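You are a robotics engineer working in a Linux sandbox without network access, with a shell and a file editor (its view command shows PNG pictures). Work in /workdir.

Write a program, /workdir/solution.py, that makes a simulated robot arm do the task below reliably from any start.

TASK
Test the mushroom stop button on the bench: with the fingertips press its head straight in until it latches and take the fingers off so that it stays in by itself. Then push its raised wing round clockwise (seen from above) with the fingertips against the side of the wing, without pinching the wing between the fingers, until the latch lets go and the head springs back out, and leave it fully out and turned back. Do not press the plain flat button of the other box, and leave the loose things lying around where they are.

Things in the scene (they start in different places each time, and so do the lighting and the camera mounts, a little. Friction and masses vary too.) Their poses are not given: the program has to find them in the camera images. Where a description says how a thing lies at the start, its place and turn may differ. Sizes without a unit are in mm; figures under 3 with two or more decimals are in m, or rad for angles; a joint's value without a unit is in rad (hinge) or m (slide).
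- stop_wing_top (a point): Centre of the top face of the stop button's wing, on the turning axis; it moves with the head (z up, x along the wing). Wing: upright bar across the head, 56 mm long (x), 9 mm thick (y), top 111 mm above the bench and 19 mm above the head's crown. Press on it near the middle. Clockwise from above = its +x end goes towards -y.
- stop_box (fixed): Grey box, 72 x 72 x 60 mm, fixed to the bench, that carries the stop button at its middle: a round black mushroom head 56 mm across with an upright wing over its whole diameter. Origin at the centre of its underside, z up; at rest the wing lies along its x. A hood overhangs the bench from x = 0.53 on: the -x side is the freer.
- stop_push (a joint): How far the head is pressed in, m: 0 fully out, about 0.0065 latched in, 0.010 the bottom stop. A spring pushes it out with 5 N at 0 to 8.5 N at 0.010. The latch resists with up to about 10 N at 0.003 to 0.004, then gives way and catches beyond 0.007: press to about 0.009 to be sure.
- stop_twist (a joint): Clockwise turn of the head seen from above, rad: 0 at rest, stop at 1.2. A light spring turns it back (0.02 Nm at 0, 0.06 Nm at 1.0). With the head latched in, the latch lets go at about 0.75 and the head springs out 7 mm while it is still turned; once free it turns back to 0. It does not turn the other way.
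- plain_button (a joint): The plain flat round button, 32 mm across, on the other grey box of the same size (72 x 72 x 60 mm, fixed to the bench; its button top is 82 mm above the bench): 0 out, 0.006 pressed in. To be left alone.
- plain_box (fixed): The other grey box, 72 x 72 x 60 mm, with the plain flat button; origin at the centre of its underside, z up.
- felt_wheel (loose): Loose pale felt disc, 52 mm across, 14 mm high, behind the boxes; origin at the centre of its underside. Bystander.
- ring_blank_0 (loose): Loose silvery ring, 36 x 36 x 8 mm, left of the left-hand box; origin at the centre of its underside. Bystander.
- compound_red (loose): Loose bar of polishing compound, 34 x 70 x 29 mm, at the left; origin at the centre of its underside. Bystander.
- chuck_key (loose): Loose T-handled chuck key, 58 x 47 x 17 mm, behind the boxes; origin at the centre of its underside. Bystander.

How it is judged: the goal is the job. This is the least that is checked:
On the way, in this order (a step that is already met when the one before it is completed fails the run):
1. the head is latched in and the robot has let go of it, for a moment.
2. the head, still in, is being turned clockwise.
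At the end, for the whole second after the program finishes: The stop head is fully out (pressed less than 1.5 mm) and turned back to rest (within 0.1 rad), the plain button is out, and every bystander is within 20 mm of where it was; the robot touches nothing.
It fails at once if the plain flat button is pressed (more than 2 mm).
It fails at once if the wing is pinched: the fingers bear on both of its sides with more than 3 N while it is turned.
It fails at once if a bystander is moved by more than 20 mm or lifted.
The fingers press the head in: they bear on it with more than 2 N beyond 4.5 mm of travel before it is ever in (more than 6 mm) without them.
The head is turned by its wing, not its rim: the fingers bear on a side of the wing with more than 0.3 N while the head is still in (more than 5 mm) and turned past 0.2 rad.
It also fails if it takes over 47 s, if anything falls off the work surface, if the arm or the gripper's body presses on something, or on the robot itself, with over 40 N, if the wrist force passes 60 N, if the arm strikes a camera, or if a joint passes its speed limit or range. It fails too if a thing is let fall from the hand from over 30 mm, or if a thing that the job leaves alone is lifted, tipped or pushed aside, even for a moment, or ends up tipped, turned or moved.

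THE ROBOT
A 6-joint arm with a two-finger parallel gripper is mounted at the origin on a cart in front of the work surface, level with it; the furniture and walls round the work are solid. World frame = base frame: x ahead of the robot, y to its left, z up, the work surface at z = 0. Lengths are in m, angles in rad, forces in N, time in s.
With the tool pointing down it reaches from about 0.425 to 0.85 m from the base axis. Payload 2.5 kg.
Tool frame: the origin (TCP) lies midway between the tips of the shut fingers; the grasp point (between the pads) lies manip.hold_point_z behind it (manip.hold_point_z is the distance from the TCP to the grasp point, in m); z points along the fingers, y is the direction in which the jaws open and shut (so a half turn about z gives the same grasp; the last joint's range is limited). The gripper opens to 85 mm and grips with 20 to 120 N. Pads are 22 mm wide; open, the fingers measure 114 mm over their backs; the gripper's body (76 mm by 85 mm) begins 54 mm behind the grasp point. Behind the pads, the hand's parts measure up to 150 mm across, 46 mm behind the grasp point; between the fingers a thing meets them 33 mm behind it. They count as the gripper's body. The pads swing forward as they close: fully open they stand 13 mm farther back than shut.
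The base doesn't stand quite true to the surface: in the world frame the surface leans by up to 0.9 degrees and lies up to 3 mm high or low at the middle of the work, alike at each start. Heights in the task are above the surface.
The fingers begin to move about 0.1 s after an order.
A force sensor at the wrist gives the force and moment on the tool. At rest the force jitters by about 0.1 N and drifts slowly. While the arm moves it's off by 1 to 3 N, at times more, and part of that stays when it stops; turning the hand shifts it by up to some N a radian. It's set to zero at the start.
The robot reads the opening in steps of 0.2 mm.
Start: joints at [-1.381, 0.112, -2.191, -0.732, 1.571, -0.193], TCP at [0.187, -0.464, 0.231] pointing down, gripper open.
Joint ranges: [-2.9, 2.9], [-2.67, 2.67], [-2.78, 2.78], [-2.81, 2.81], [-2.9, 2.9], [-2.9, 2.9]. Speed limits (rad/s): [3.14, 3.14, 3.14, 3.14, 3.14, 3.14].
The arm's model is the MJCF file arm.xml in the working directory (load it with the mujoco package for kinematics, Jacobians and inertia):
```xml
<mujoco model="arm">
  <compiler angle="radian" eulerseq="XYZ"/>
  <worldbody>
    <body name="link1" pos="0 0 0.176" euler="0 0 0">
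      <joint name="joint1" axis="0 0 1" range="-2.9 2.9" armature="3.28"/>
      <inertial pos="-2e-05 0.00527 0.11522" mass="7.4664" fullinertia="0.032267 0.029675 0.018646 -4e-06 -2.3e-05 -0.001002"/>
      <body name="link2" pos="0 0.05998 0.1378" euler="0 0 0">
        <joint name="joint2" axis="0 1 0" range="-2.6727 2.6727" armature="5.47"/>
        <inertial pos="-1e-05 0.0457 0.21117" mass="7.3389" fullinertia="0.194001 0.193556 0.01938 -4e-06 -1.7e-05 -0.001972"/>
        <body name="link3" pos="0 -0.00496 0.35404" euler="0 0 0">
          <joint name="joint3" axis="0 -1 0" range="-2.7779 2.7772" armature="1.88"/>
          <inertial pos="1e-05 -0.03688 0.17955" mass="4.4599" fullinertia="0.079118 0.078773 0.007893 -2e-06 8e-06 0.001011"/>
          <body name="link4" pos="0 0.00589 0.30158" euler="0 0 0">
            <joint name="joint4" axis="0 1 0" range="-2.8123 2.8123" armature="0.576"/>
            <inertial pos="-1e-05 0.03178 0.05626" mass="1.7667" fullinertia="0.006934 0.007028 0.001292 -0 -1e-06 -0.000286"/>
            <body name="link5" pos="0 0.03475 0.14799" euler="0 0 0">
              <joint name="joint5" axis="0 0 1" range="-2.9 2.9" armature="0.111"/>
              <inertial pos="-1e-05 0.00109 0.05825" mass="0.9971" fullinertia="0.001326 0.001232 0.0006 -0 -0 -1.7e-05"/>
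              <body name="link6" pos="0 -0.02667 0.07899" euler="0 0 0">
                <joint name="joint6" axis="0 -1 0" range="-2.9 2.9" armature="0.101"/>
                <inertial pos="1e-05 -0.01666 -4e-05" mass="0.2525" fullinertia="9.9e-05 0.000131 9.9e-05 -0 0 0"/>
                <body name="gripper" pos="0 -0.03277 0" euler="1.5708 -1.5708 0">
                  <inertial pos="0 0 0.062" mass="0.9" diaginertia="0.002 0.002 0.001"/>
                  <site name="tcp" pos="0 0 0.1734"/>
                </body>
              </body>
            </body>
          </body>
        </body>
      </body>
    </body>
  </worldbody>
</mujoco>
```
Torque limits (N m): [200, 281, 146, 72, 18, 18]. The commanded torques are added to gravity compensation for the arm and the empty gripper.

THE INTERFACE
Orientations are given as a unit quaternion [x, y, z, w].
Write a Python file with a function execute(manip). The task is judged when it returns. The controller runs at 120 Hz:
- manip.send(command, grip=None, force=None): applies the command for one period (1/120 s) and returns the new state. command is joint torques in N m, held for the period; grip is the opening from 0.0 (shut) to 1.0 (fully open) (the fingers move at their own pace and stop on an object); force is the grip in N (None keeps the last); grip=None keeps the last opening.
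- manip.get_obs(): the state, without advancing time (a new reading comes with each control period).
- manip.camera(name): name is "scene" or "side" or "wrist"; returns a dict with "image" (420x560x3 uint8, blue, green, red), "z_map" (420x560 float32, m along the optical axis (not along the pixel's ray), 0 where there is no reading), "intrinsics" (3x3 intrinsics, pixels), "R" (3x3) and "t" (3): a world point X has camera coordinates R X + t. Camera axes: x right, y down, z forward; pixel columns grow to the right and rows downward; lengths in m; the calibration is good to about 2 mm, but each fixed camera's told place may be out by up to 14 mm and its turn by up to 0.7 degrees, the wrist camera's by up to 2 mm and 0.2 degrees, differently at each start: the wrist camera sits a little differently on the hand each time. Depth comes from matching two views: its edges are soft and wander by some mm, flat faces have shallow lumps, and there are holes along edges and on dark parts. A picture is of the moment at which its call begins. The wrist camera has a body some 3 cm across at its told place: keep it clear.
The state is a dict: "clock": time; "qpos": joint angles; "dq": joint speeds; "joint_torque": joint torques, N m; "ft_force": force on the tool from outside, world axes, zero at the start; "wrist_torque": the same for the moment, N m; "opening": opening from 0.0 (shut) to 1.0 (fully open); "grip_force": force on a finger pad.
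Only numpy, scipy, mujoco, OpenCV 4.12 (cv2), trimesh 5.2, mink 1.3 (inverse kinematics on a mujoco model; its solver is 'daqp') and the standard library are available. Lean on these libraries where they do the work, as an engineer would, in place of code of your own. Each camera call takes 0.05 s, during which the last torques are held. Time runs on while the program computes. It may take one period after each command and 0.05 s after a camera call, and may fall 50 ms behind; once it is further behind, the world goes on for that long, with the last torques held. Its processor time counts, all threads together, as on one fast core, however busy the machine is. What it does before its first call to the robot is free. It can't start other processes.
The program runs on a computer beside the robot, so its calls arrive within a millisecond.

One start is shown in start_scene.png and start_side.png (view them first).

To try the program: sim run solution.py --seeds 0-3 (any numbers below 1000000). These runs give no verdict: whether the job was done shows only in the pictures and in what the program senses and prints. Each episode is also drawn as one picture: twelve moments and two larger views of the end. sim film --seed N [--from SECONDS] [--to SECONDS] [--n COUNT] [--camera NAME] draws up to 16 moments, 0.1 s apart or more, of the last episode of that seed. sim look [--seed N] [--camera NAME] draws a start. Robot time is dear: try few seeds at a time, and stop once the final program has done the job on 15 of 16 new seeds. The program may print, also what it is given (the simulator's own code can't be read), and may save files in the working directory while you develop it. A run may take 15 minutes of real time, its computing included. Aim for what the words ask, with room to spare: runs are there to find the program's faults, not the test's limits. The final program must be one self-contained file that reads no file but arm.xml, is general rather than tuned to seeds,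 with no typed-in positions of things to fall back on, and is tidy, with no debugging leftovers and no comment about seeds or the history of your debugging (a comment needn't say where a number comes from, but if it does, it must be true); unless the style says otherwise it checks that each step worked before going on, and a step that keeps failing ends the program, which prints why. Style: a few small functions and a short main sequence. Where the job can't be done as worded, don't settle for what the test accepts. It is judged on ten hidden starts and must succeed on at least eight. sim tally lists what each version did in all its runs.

View /workdir/start_scene.png

View /workdir/start_side.png

```bash
cd /workdir; ls -la; cat arm.xml; sim --help; nproc; python -V
```

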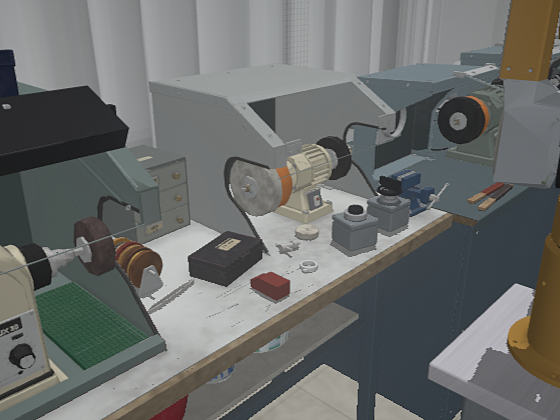

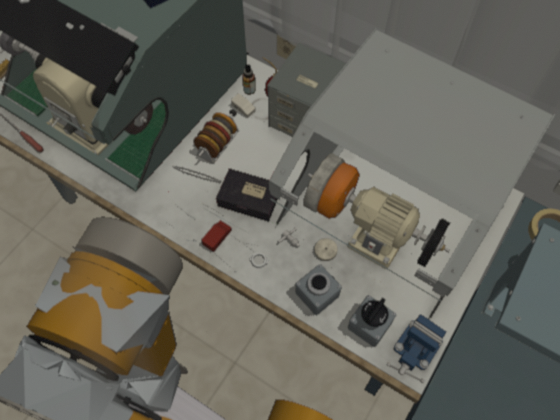

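```text
total 608
drwxr-xr-x  3 agent agent   4096 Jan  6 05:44 .
drwxr-xr-x 23 root  root    4096 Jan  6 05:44 ..
-rw-r--r--  1 agent agent   2103 Jan  1  1970 arm.xml
drwxr-xr-x  2 agent agent   4096 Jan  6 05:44 pics
-rw-r--r--  1 agent agent 295725 Jan  1  1970 start_scene.png
-rw-r--r--  1 agent agent 303653 Jan  1  1970 start_side.png
<mujoco model="arm">
  <compiler angle="radian" eulerseq="XYZ"/>
  <worldbody>
    <body name="link1" pos="0 0 0.176" euler="0 0 0">
      <joint name="joint1" axis="0 0 1" range="-2.9 2.9" armature="3.28"/>
      <inertial pos="-2e-05 0.00527 0.11522" mass="7.4664" fullinertia="0.032267 0.029675 0.018646 -4e-06 -2.3e-05 -0.001002"/>
      <body name="link2" pos="0 0.05998 0.1378" euler="0 0 0">
        <joint name="joint2" axis="0 1 0" range="-2.6727 2.6727" armature="5.47"/>
        <inertial pos="-1e-05 0.0457 0.21117" mass="7.3389" fullinertia="0.194001 0.193556 0.01938 -4e-06 -1.7e-05 -0.001972"/>
        <body name="link3" pos="0 -0.00496 0.35404" euler="0 0 0">
          <joint name="joint3" axis="0 -1 0" range="-2.7779 2.7772" armature="1.88"/>
          <inertial pos="1e-05 -0.03688 0.17955" mass="4.4599" fullinertia="0.079118 0.078773 0.007893 -2e-06 8e-06 0.001011"/>
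          <body name="link4" pos="0 0.00589 0.30158" euler="0 0 0">
            <joint name="joint4" axis="0 1 0" range="-2.8123 2.8123" armature="0.576"/>
            <inertial pos="-1e-05 0.03178 0.05626" mass="1.7667" fullinertia="0.006934 0.007028 0.001292 -0 -1e-06 -0.000286"/>
            <body name="link5" pos="0 0.03475 0.14799" euler="0 0 0">
              <joint name="joint5" axis="0 0 1" range="-2.9 2.9" armature="0.111"/>
              <inertial pos="-1e-05 0.00109 0.05825" mass="0.9971" fullinertia="0.001326 0.001232 0.0006 -0 -0 -1.7e-05"/>
              <body name="link6" pos="0 -0.02667 0.07899" euler="0 0 0">
                <joint name="joint6" axis="0 -1 0" range="-2.9 2.9" armature="0.101"/>
                <inertial pos="1e-05 -0.01666 -4e-05" mass="0.2525" fullinertia="9.9e-05 0.000131 9.9e-05 -0 0 0"/>
                <body name="gripper" pos="0 -0.03277 0" euler="1.5708 -1.5708 0">
                  <inertial pos="0 0 0.062" mass="0.9" diaginertia="0.002 0.002 0.001"/>
                  <site name="tcp" pos="0 0 0.1734"/>
                </body>
              </body>
            </body>
          </body>
        </body>
      </body>
    </body>
  </worldbody>
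</mujoco>usage: sim [-h] {run,look,film,tally} ...

positional arguments:
  {run,look,film,tally}

options:
  -h, --help            show this help message and exit
4
Python 3.13.15
```

```bash
cd /workdir; for c in run look film tally; do sim $c --help; done; ls pics
cat > probe0.py <<'E'
import numpy as np, pickle, time
def execute(manip):
    print(manip.get_obs(), manip.hold_point_z, [a for a in dir(manip) if not a.startswith('_')])
    d={n:manip.camera(n) for n in ('scene','side','wrist')}
    d['obs']=manip.get_obs()
    pickle.dump(d,open('d0_%d.pkl'%(time.time()*1000%1e8),'wb'))
    for n in ('scene','side','wrist'):
        c=d[n]; print(n,c['intrinsics'],-c['R'].T@c['t'],c['R'])
E
sim run probe0.py --seeds 0-3; ls . pics
```

```text
usage: sim run [-h] [--seeds SEEDS] [--film] program

positional arguments:
  program

options:
  -h, --help     show this help message and exit
  --seeds SEEDS
  --film
usage: sim look [-h] [--seed SEED] [--camera CAMERA]

options:
  -h, --help       show this help message and exit
  --seed SEED
  --camera CAMERA
usage: sim film [-h] [--seed SEED] [--from START] [--to STOP] [--n N]
                [--camera CAMERA]

options:
  -h, --help       show this help message and exit
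  --seed SEED
  --from START
  --to STOP
  --n N
  --camera CAMERA
usage: sim tally [-h] [program]

positional arguments:
  program

options:
  -h, --help  show this help message and exit
seed 0: ran (1.45 s)
  peaks (forces smoothed over 0.04 s; joint_speed as a share of its limit): {'wrist_N': 1.28, 'joint_speed': 0.03}
  printed:
    {'clock': 0.0, 'qpos': array([-1.38049571,  0.11633972, -2.19829915, -0.72690783,  1.57081697,
           -0.19254057]), 'dq': array([ 1.12952038e-03, -6.53089749e-04, -2.28095891e-03, -9.46485665e-04,
           -1.88035124e-03, -7.36863490e-05]), 'joint_torque': array([-3.59404483e-02, -2.54079890e+01,  2.01823816e+01, -6.11336594e+00,
           -9.61307275e-03,  8.97365722e-03]), 'ft_force': array([0., 0., 0.]), 'wrist_torque': array([-4.72677921e-05, -6.65072936e-04,  4.02309536e-04]), 'grip_force': 0.0, 'opening': 0.9997189695550351} 0.0187 ['Unreachable', 'camera', 'get_obs', 'hold_point_z', 'send']
    scene [[555.15352939   0.         279.02031033]
     [  0.         555.15352939 211.58400704]
     [  0.           0.           1.        ]] [-0.15127228  0.79620502  0.51626495] [[-0.74479832 -0.66674244 -0.02701816]
     [-0.24101495  0.30654546 -0.92083749]
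     [ 0.62224373 -0.67932643 -0.38900944]]
    side [[604.55444252   0.         285.60773121]
     [  0.         604.55444252 199.80832075]
     [  0.           0.           1.        ]] [ 0.03077021 -0.28289502  1.24196229] [[ 0.52536781 -0.85079782 -0.01147707]
     [-0.75299654 -0.45860991 -0.47188257]
     [ 0.39621317  0.25655411 -0.8815867 ]]
    wrist [[296.47239043   0.         278.21783077]
     [  0.         296.47239043 210.35021361]
     [  0.           0.           1.        ]] [ 0.23048775 -0.51490376  0.36538494] [[-0.92745534 -0.37391438 -0.00382403]
     [-0.36047135  0.89129845  0.27504085]
     [-0.09943338  0.25646656 -0.96142494]]
seed 1: ran (1.45 s)
  peaks (forces smoothed over 0.04 s; joint_speed as a share of its limit): {'wrist_N': 1.28, 'joint_speed': 0.03}
  printed:
    {'clock': 0.0, 'qpos': array([-1.38047676,  0.11635709, -2.19832558, -0.72692669,  1.57082232,
           -0.19249046]), 'dq': array([-0.0004239 ,  0.00044196, -0.00194964, -0.00010506,  0.00244232,
            0.00188637]), 'joint_torque': array([-3.10684686e-02, -2.54374499e+01,  2.01935011e+01, -6.11002947e+00,
            1.52134515e-02,  2.09086750e-02]), 'ft_force': array([0., 0., 0.]), 'wrist_torque': array([0.00770857, 0.00513875, 0.00290468]), 'grip_force': 0.0, 'opening': 0.9997189695550351} 0.0187 ['Unreachable', 'camera', 'get_obs', 'hold_point_z', 'send']
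    scene [[555.15352939   0.         279.02031033]
     [  0.         555.15352939 211.58400704]
     [  0.           0.           1.        ]] [-0.13161043  0.81690358  0.51129419] [[-0.71681682 -0.69720065 -0.00921411]
     [-0.26434983  0.28396819 -0.92167306]
     [ 0.64520757 -0.65823501 -0.38785805]]
    side [[604.55444252   0.         285.60773121]
     [  0.         604.55444252 199.80832075]
     [  0.           0.           1.        ]] [ 0.04843078 -0.27862299  1.26621291] [[ 0.53074669 -0.84752695  0.00245127]
     [-0.75738975 -0.47559409 -0.44740477]
     [ 0.38035341  0.23560204 -0.89432822]]
    wrist [[296.47239043   0.         278.21783077]
     [  0.         296.47239043 210.35021361]
     [  0.           0.           1.        ]] [ 0.23048922 -0.51490334  0.3653852 ] [[-0.92745534 -0.37391438 -0.00382403]
     [-0.36047135  0.89129845  0.27504085]
     [-0.09943338  0.25646656 -0.96142494]]
seed 2: ran (1.45 s)
  peaks (forces smoothed over 0.04 s; joint_speed as a share of its limit): {'wrist_N': 1.28, 'joint_speed': 0.03}
  printed:
    {'clock': 0.0, 'qpos': array([-1.38045126,  0.11635774, -2.19831339, -0.7269096 ,  1.57080171,
           -0.19247526]), 'dq': array([-0.00070403, -0.00096056,  0.00139712,  0.00079893,  0.00135386,
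           -0.00172545]), 'joint_torque': array([-3.58597389e-02, -2.54572538e+01,  2.01815036e+01, -6.11381382e+00,
           -7.57448205e-03, -1.61965363e-02]), 'ft_force': array([0., 0., 0.]), 'wrist_torque': array([-0.00011834,  0.00111989,  0.0008445 ]), 'grip_force': 0.0, 'opening': 0.9997189695550351} 0.0187 ['Unreachable', 'camera', 'get_obs', 'hold_point_z', 'send']
    scene [[555.15352939   0.         279.02031033]
     [  0.         555.15352939 211.58400704]
     [  0.           0.           1.        ]] [-0.15850455  0.80235377  0.51685364] [[-0.72508161 -0.68865384 -0.0035422 ]
     [-0.26962953  0.28861759 -0.91869462]
     [ 0.63368491 -0.6651735  -0.39495272]]
    side [[604.55444252   0.         285.60773121]
     [  0.         604.55444252 199.80832075]
     [  0.           0.           1.        ]] [ 0.05574386 -0.27876335  1.26275926] [[ 0.55935011 -0.8289209  -0.00419408]
     [-0.72465791 -0.48652493 -0.48802092]
     [ 0.40249021  0.27601383 -0.87282186]]
    wrist [[296.47239043   0.         278.21783077]
     [  0.         296.47239043 210.35021361]
     [  0.           0.           1.        ]] [ 0.23049252 -0.51490111  0.36538452] [[-0.92745534 -0.37391438 -0.00382403]
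     [-0.36047135  0.89129845  0.27504085]
     [-0.09943338  0.25646656 -0.96142494]]
seed 3: ran (1.45 s)
  peaks (forces smoothed over 0.04 s; joint_speed as a share of its limit): {'wrist_N': 1.28, 'joint_speed': 0.03}
  printed:
    {'clock': 0.0, 'qpos': array([-1.38046963,  0.11635433, -2.19833231, -0.72691175,  1.57084782,
           -0.19250044]), 'dq': array([-0.00107397,  0.00116835,  0.00021445,  0.00124609, -0.00045106,
           -0.00119793]), 'joint_torque': array([-5.46635980e-02, -2.54905263e+01,  2.01764421e+01, -6.08860842e+00,
            3.02730104e-03, -3.23487883e-03]), 'ft_force': array([0., 0., 0.]), 'wrist_torque': array([-0.00606853,  0.0009505 ,  0.00462619]), 'grip_force': 0.0, 'opening': 0.9997189695550351} 0.0187 ['Unreachable', 'camera', 'get_obs', 'hold_point_z', 'send']
    scene [[555.15352939   0.         279.02031033]
     [  0.         555.15352939 211.58400704]
     [  0.           0.           1.        ]] [-0.14637752  0.81585908  0.52170702] [[-0.71281982 -0.70102699  0.02119123]
     [-0.28087836  0.25765648 -0.92451094]
     [ 0.64264706 -0.66496188 -0.38056596]]
    side [[604.55444252   0.         285.60773121]
     [  0.         604.55444252 199.80832075]
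     [  0.           0.           1.        ]] [ 0.03009335 -0.27765709  1.26069417] [[ 0.58156035 -0.81290909  0.03108647]
     [-0.70515635 -0.52279093 -0.4790033 ]
     [ 0.40563786  0.25664851 -0.87726249]]
    wrist [[296.47239043   0.         278.21783077]
     [  0.         296.47239043 210.35021361]
     [  0.           0.           1.        ]] [ 0.23048938 -0.5149033   0.36538523] [[-0.92745534 -0.37391438 -0.00382403]
     [-0.36047135  0.89129845  0.27504085]
     [-0.09943338  0.25646656 -0.96142494]]
4 run
.:
arm.xml
d0_14275929.pkl
d0_14275942.pkl
d0_14275951.pkl
d0_14275997.pkl
pics
probe0.py
start_scene.png
start_side.png

pics:
```

```bash
cd /workdir; cat > v0.py <<'E'
import numpy as np,pickle,glob,cv2
def cloud(c):
    K=c['intrinsics'];z=c['z_map'];v,u=np.indices(z.shape)
    P=np.stack([(u-K[0,2])/K[0,0]*z,(v-K[1,2])/K[1,1]*z,z],-1)
    return (P-c['t'])@c['R']
rows=[]
for f in sorted(glob.glob('d0_*')):
    d=pickle.load(open(f,'rb'));row=[]
    for n in('side','scene'):
        c=d[n];P=cloud(c)[c['z_map']>0];col=c['image'][c['z_map']>0]
        o=np.argsort(P[:,2]);P=P[o];col=col[o]
        H=np.zeros((300,450,3),np.uint8);C=H.copy()
        i=((0.9-P[:,0])/.002).astype(int);j=((0.4-P[:,1])/.002).astype(int)
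        m=(i>=0)&(i<299)&(j>=0)&(j<449)&(P[:,2]>-.05)&(P[:,2]<.6)
        h=cv2.applyColorMap(np.clip((P[m,2]+.02)/.4*255,0,255).astype(np.uint8)[:,None],cv2.COLORMAP_TURBO)[:,0]
        for a in(0,1):
          for b in(0,1): H[i[m]+a,j[m]+b]=h;C[i[m]+a,j[m]+b]=col[m]
        row+=[H,C]
    rows.append(np.hstack(row))
cv2.imwrite('o.png',np.vstack(rows))
ims=[]
for f in sorted(glob.glob('d0_*')):
    d=pickle.load(open(f,'rb'))
    ims.append(np.vstack([cv2.resize(d['side']['image'][220:400,270:470],None,fx=2.4,fy=2.4,interpolation=cv2.INTER_CUBIC),cv2.resize(d['scene']['image'][130:310,270:470],None,fx=2.4,fy=2.4,interpolation=cv2.INTER_CUBIC)]))
cv2.imwrite('o2.png',np.hstack(ims))
cv2.imwrite('o3.png',d['wrist']['image'])
E
python v0.py
```

View /workdir/o.png

View /workdir/o2.png

View /workdir/o3.png

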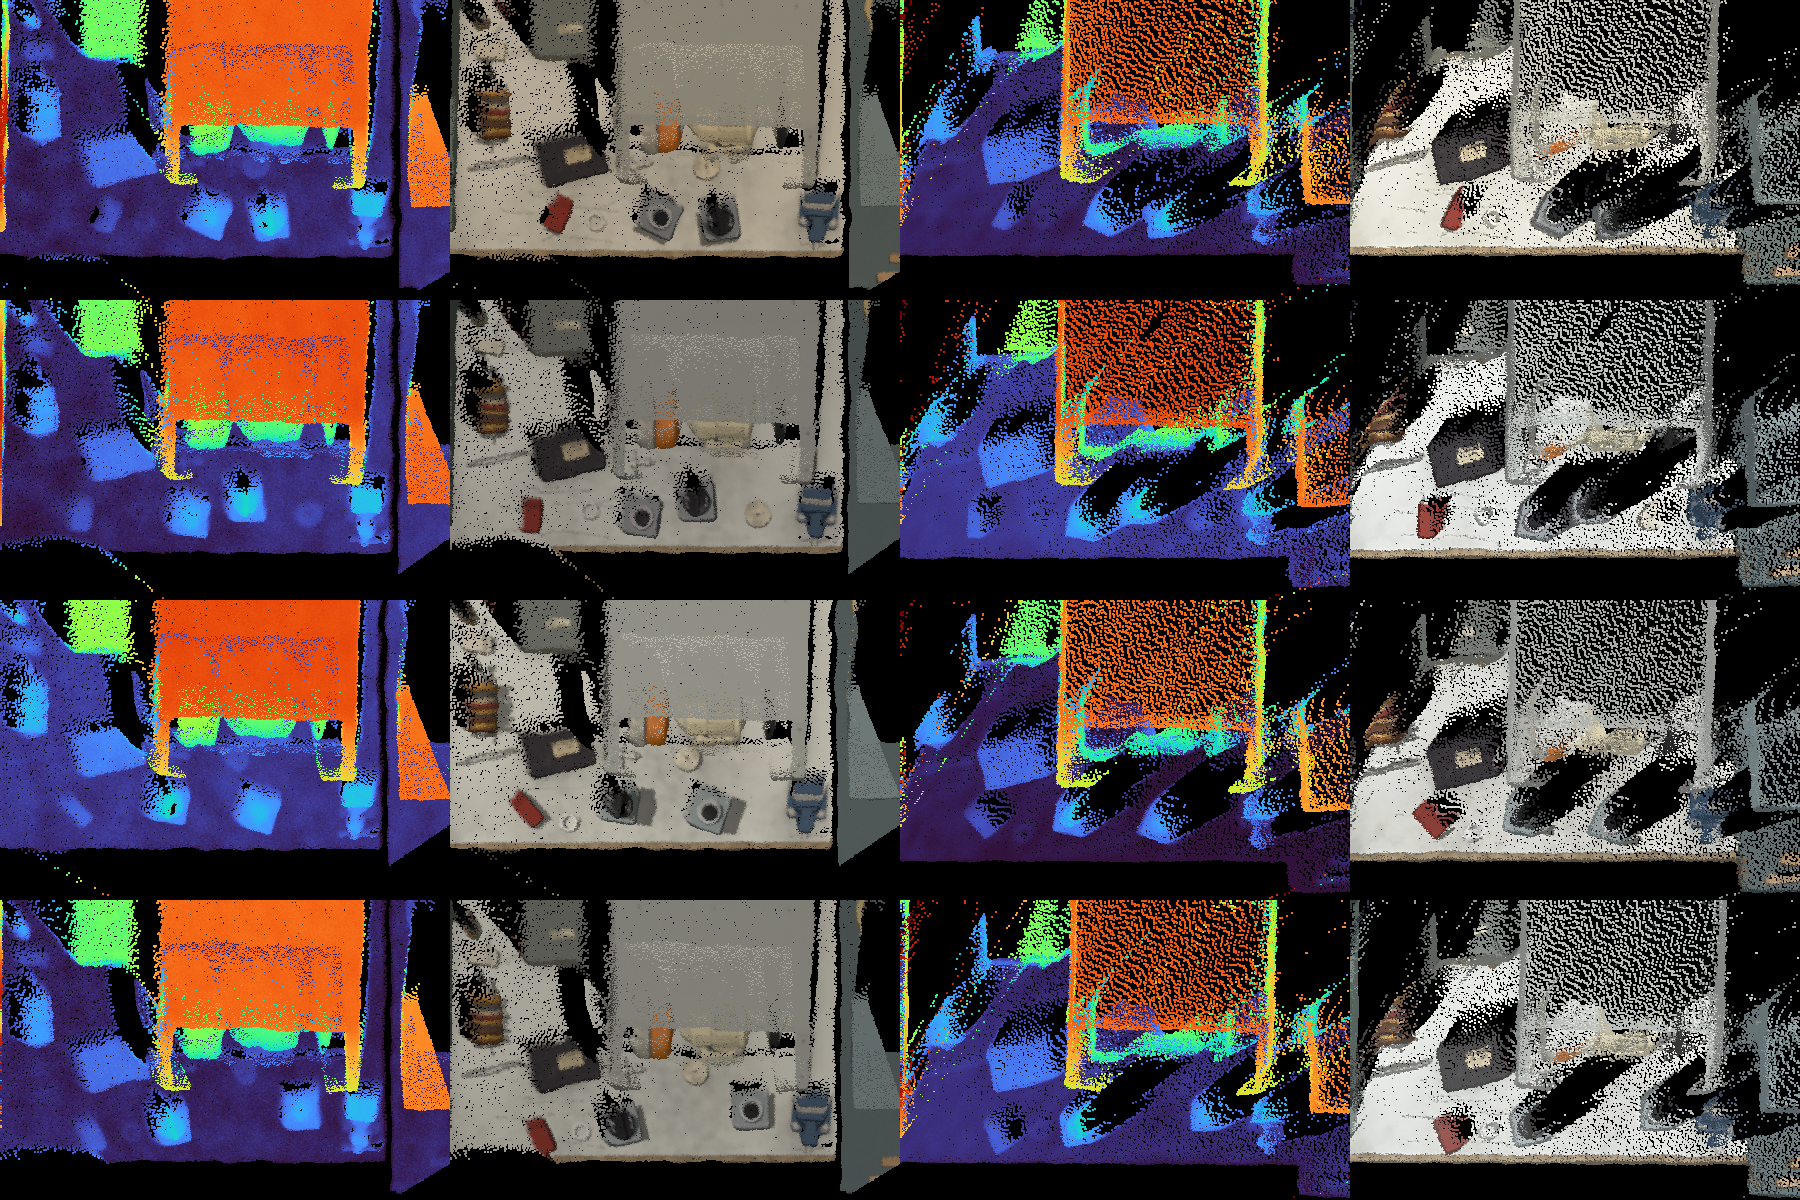

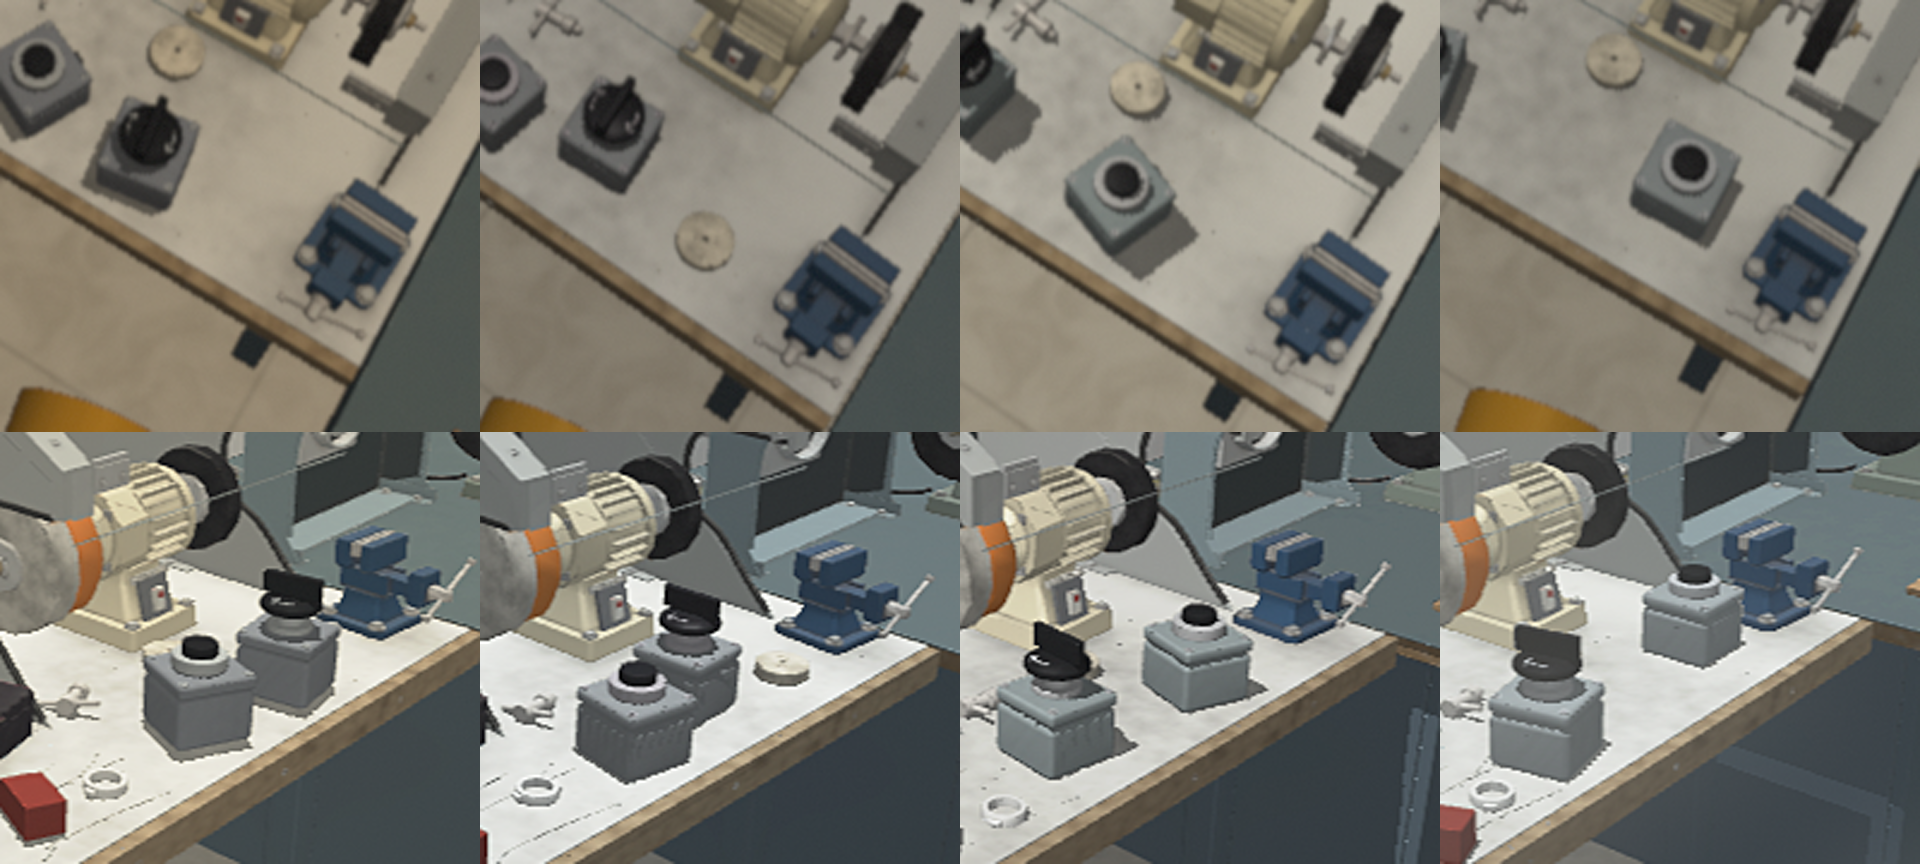

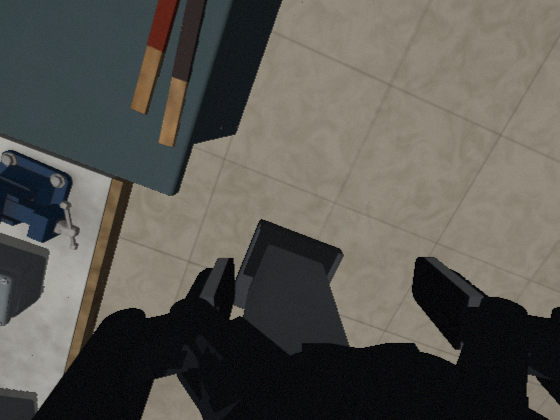

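```bash
cd /workdir; cat > v1.py <<'E'
import numpy as np,pickle,glob,cv2,mujoco
from v0 import cloud
m=mujoco.MjModel.from_xml_path('arm.xml');D=mujoco.MjData(m)
rows=[]
for f in sorted(glob.glob('d0_*'))[:2]:
    d=pickle.load(open(f,'rb'));row=[]
    P=np.vstack([cloud(d[n])[d[n]['z_map']>0] for n in('side','scene')]);col=np.vstack([d[n]['image'][d[n]['z_map']>0] for n in('side','scene')])
    for lo,hi in((0,.12),(-.25,-.02),(-.4,-.25)):
        C=np.full((500,500,3),(120,60,0),np.uint8)
        for k in range(0,500,50): C[k]=C[:,k]=(160,100,0)
        j=((P[:,0]-.3)/.001).astype(int);i=((.45-P[:,2])/.001).astype(int)
        k=(i>=0)&(i<499)&(j>=0)&(j<499)&(P[:,1]>lo)&(P[:,1]<hi)
        for a in(0,1):
          for b in(0,1):C[i[k]+a,j[k]+b]=col[k]
        row.append(C)
    rows.append(np.hstack(row))
cv2.imwrite('o.png',np.vstack(rows))
D.qpos[:]=d['obs']['qpos'];mujoco.mj_forward(m,D)
R=D.site_xmat[0].reshape(3,3);p=D.site_xpos[0];c=d['wrist']
print(p,R,R.T@(-c['R'].T@c['t']-p),c['R']@R,D.xpos,sep='\n')
E
python v1.py
```

View /workdir/o.png

```text
[ 0.18586661 -0.45915033  0.22458436]
[[ 0.37349633 -0.92762613 -0.00320158]
 [-0.92748267 -0.37349597  0.01663281]
 [-0.01662481 -0.00324288 -0.99985654]]
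[ 0.06603557 -0.02102634 -0.14185087]
[[ 4.61519795e-04  9.99999729e-01  5.73561814e-04]
 [-9.65871101e-01  5.94334218e-04 -2.59022516e-01]
 [-2.59022786e-01 -4.34442762e-04  9.65871113e-01]]
[[ 0.          0.          0.        ]
 [ 0.          0.          0.176     ]
 [ 0.05889719  0.01134555  0.3138    ]
 [ 0.06180027 -0.02994679  0.66544675]
 [ 0.10956123 -0.2467458   0.46123541]
 [ 0.17167301 -0.38547015  0.45872884]
 [ 0.18652679 -0.46257947  0.43072478]
 [ 0.18642176 -0.46203446  0.39795948]]
```

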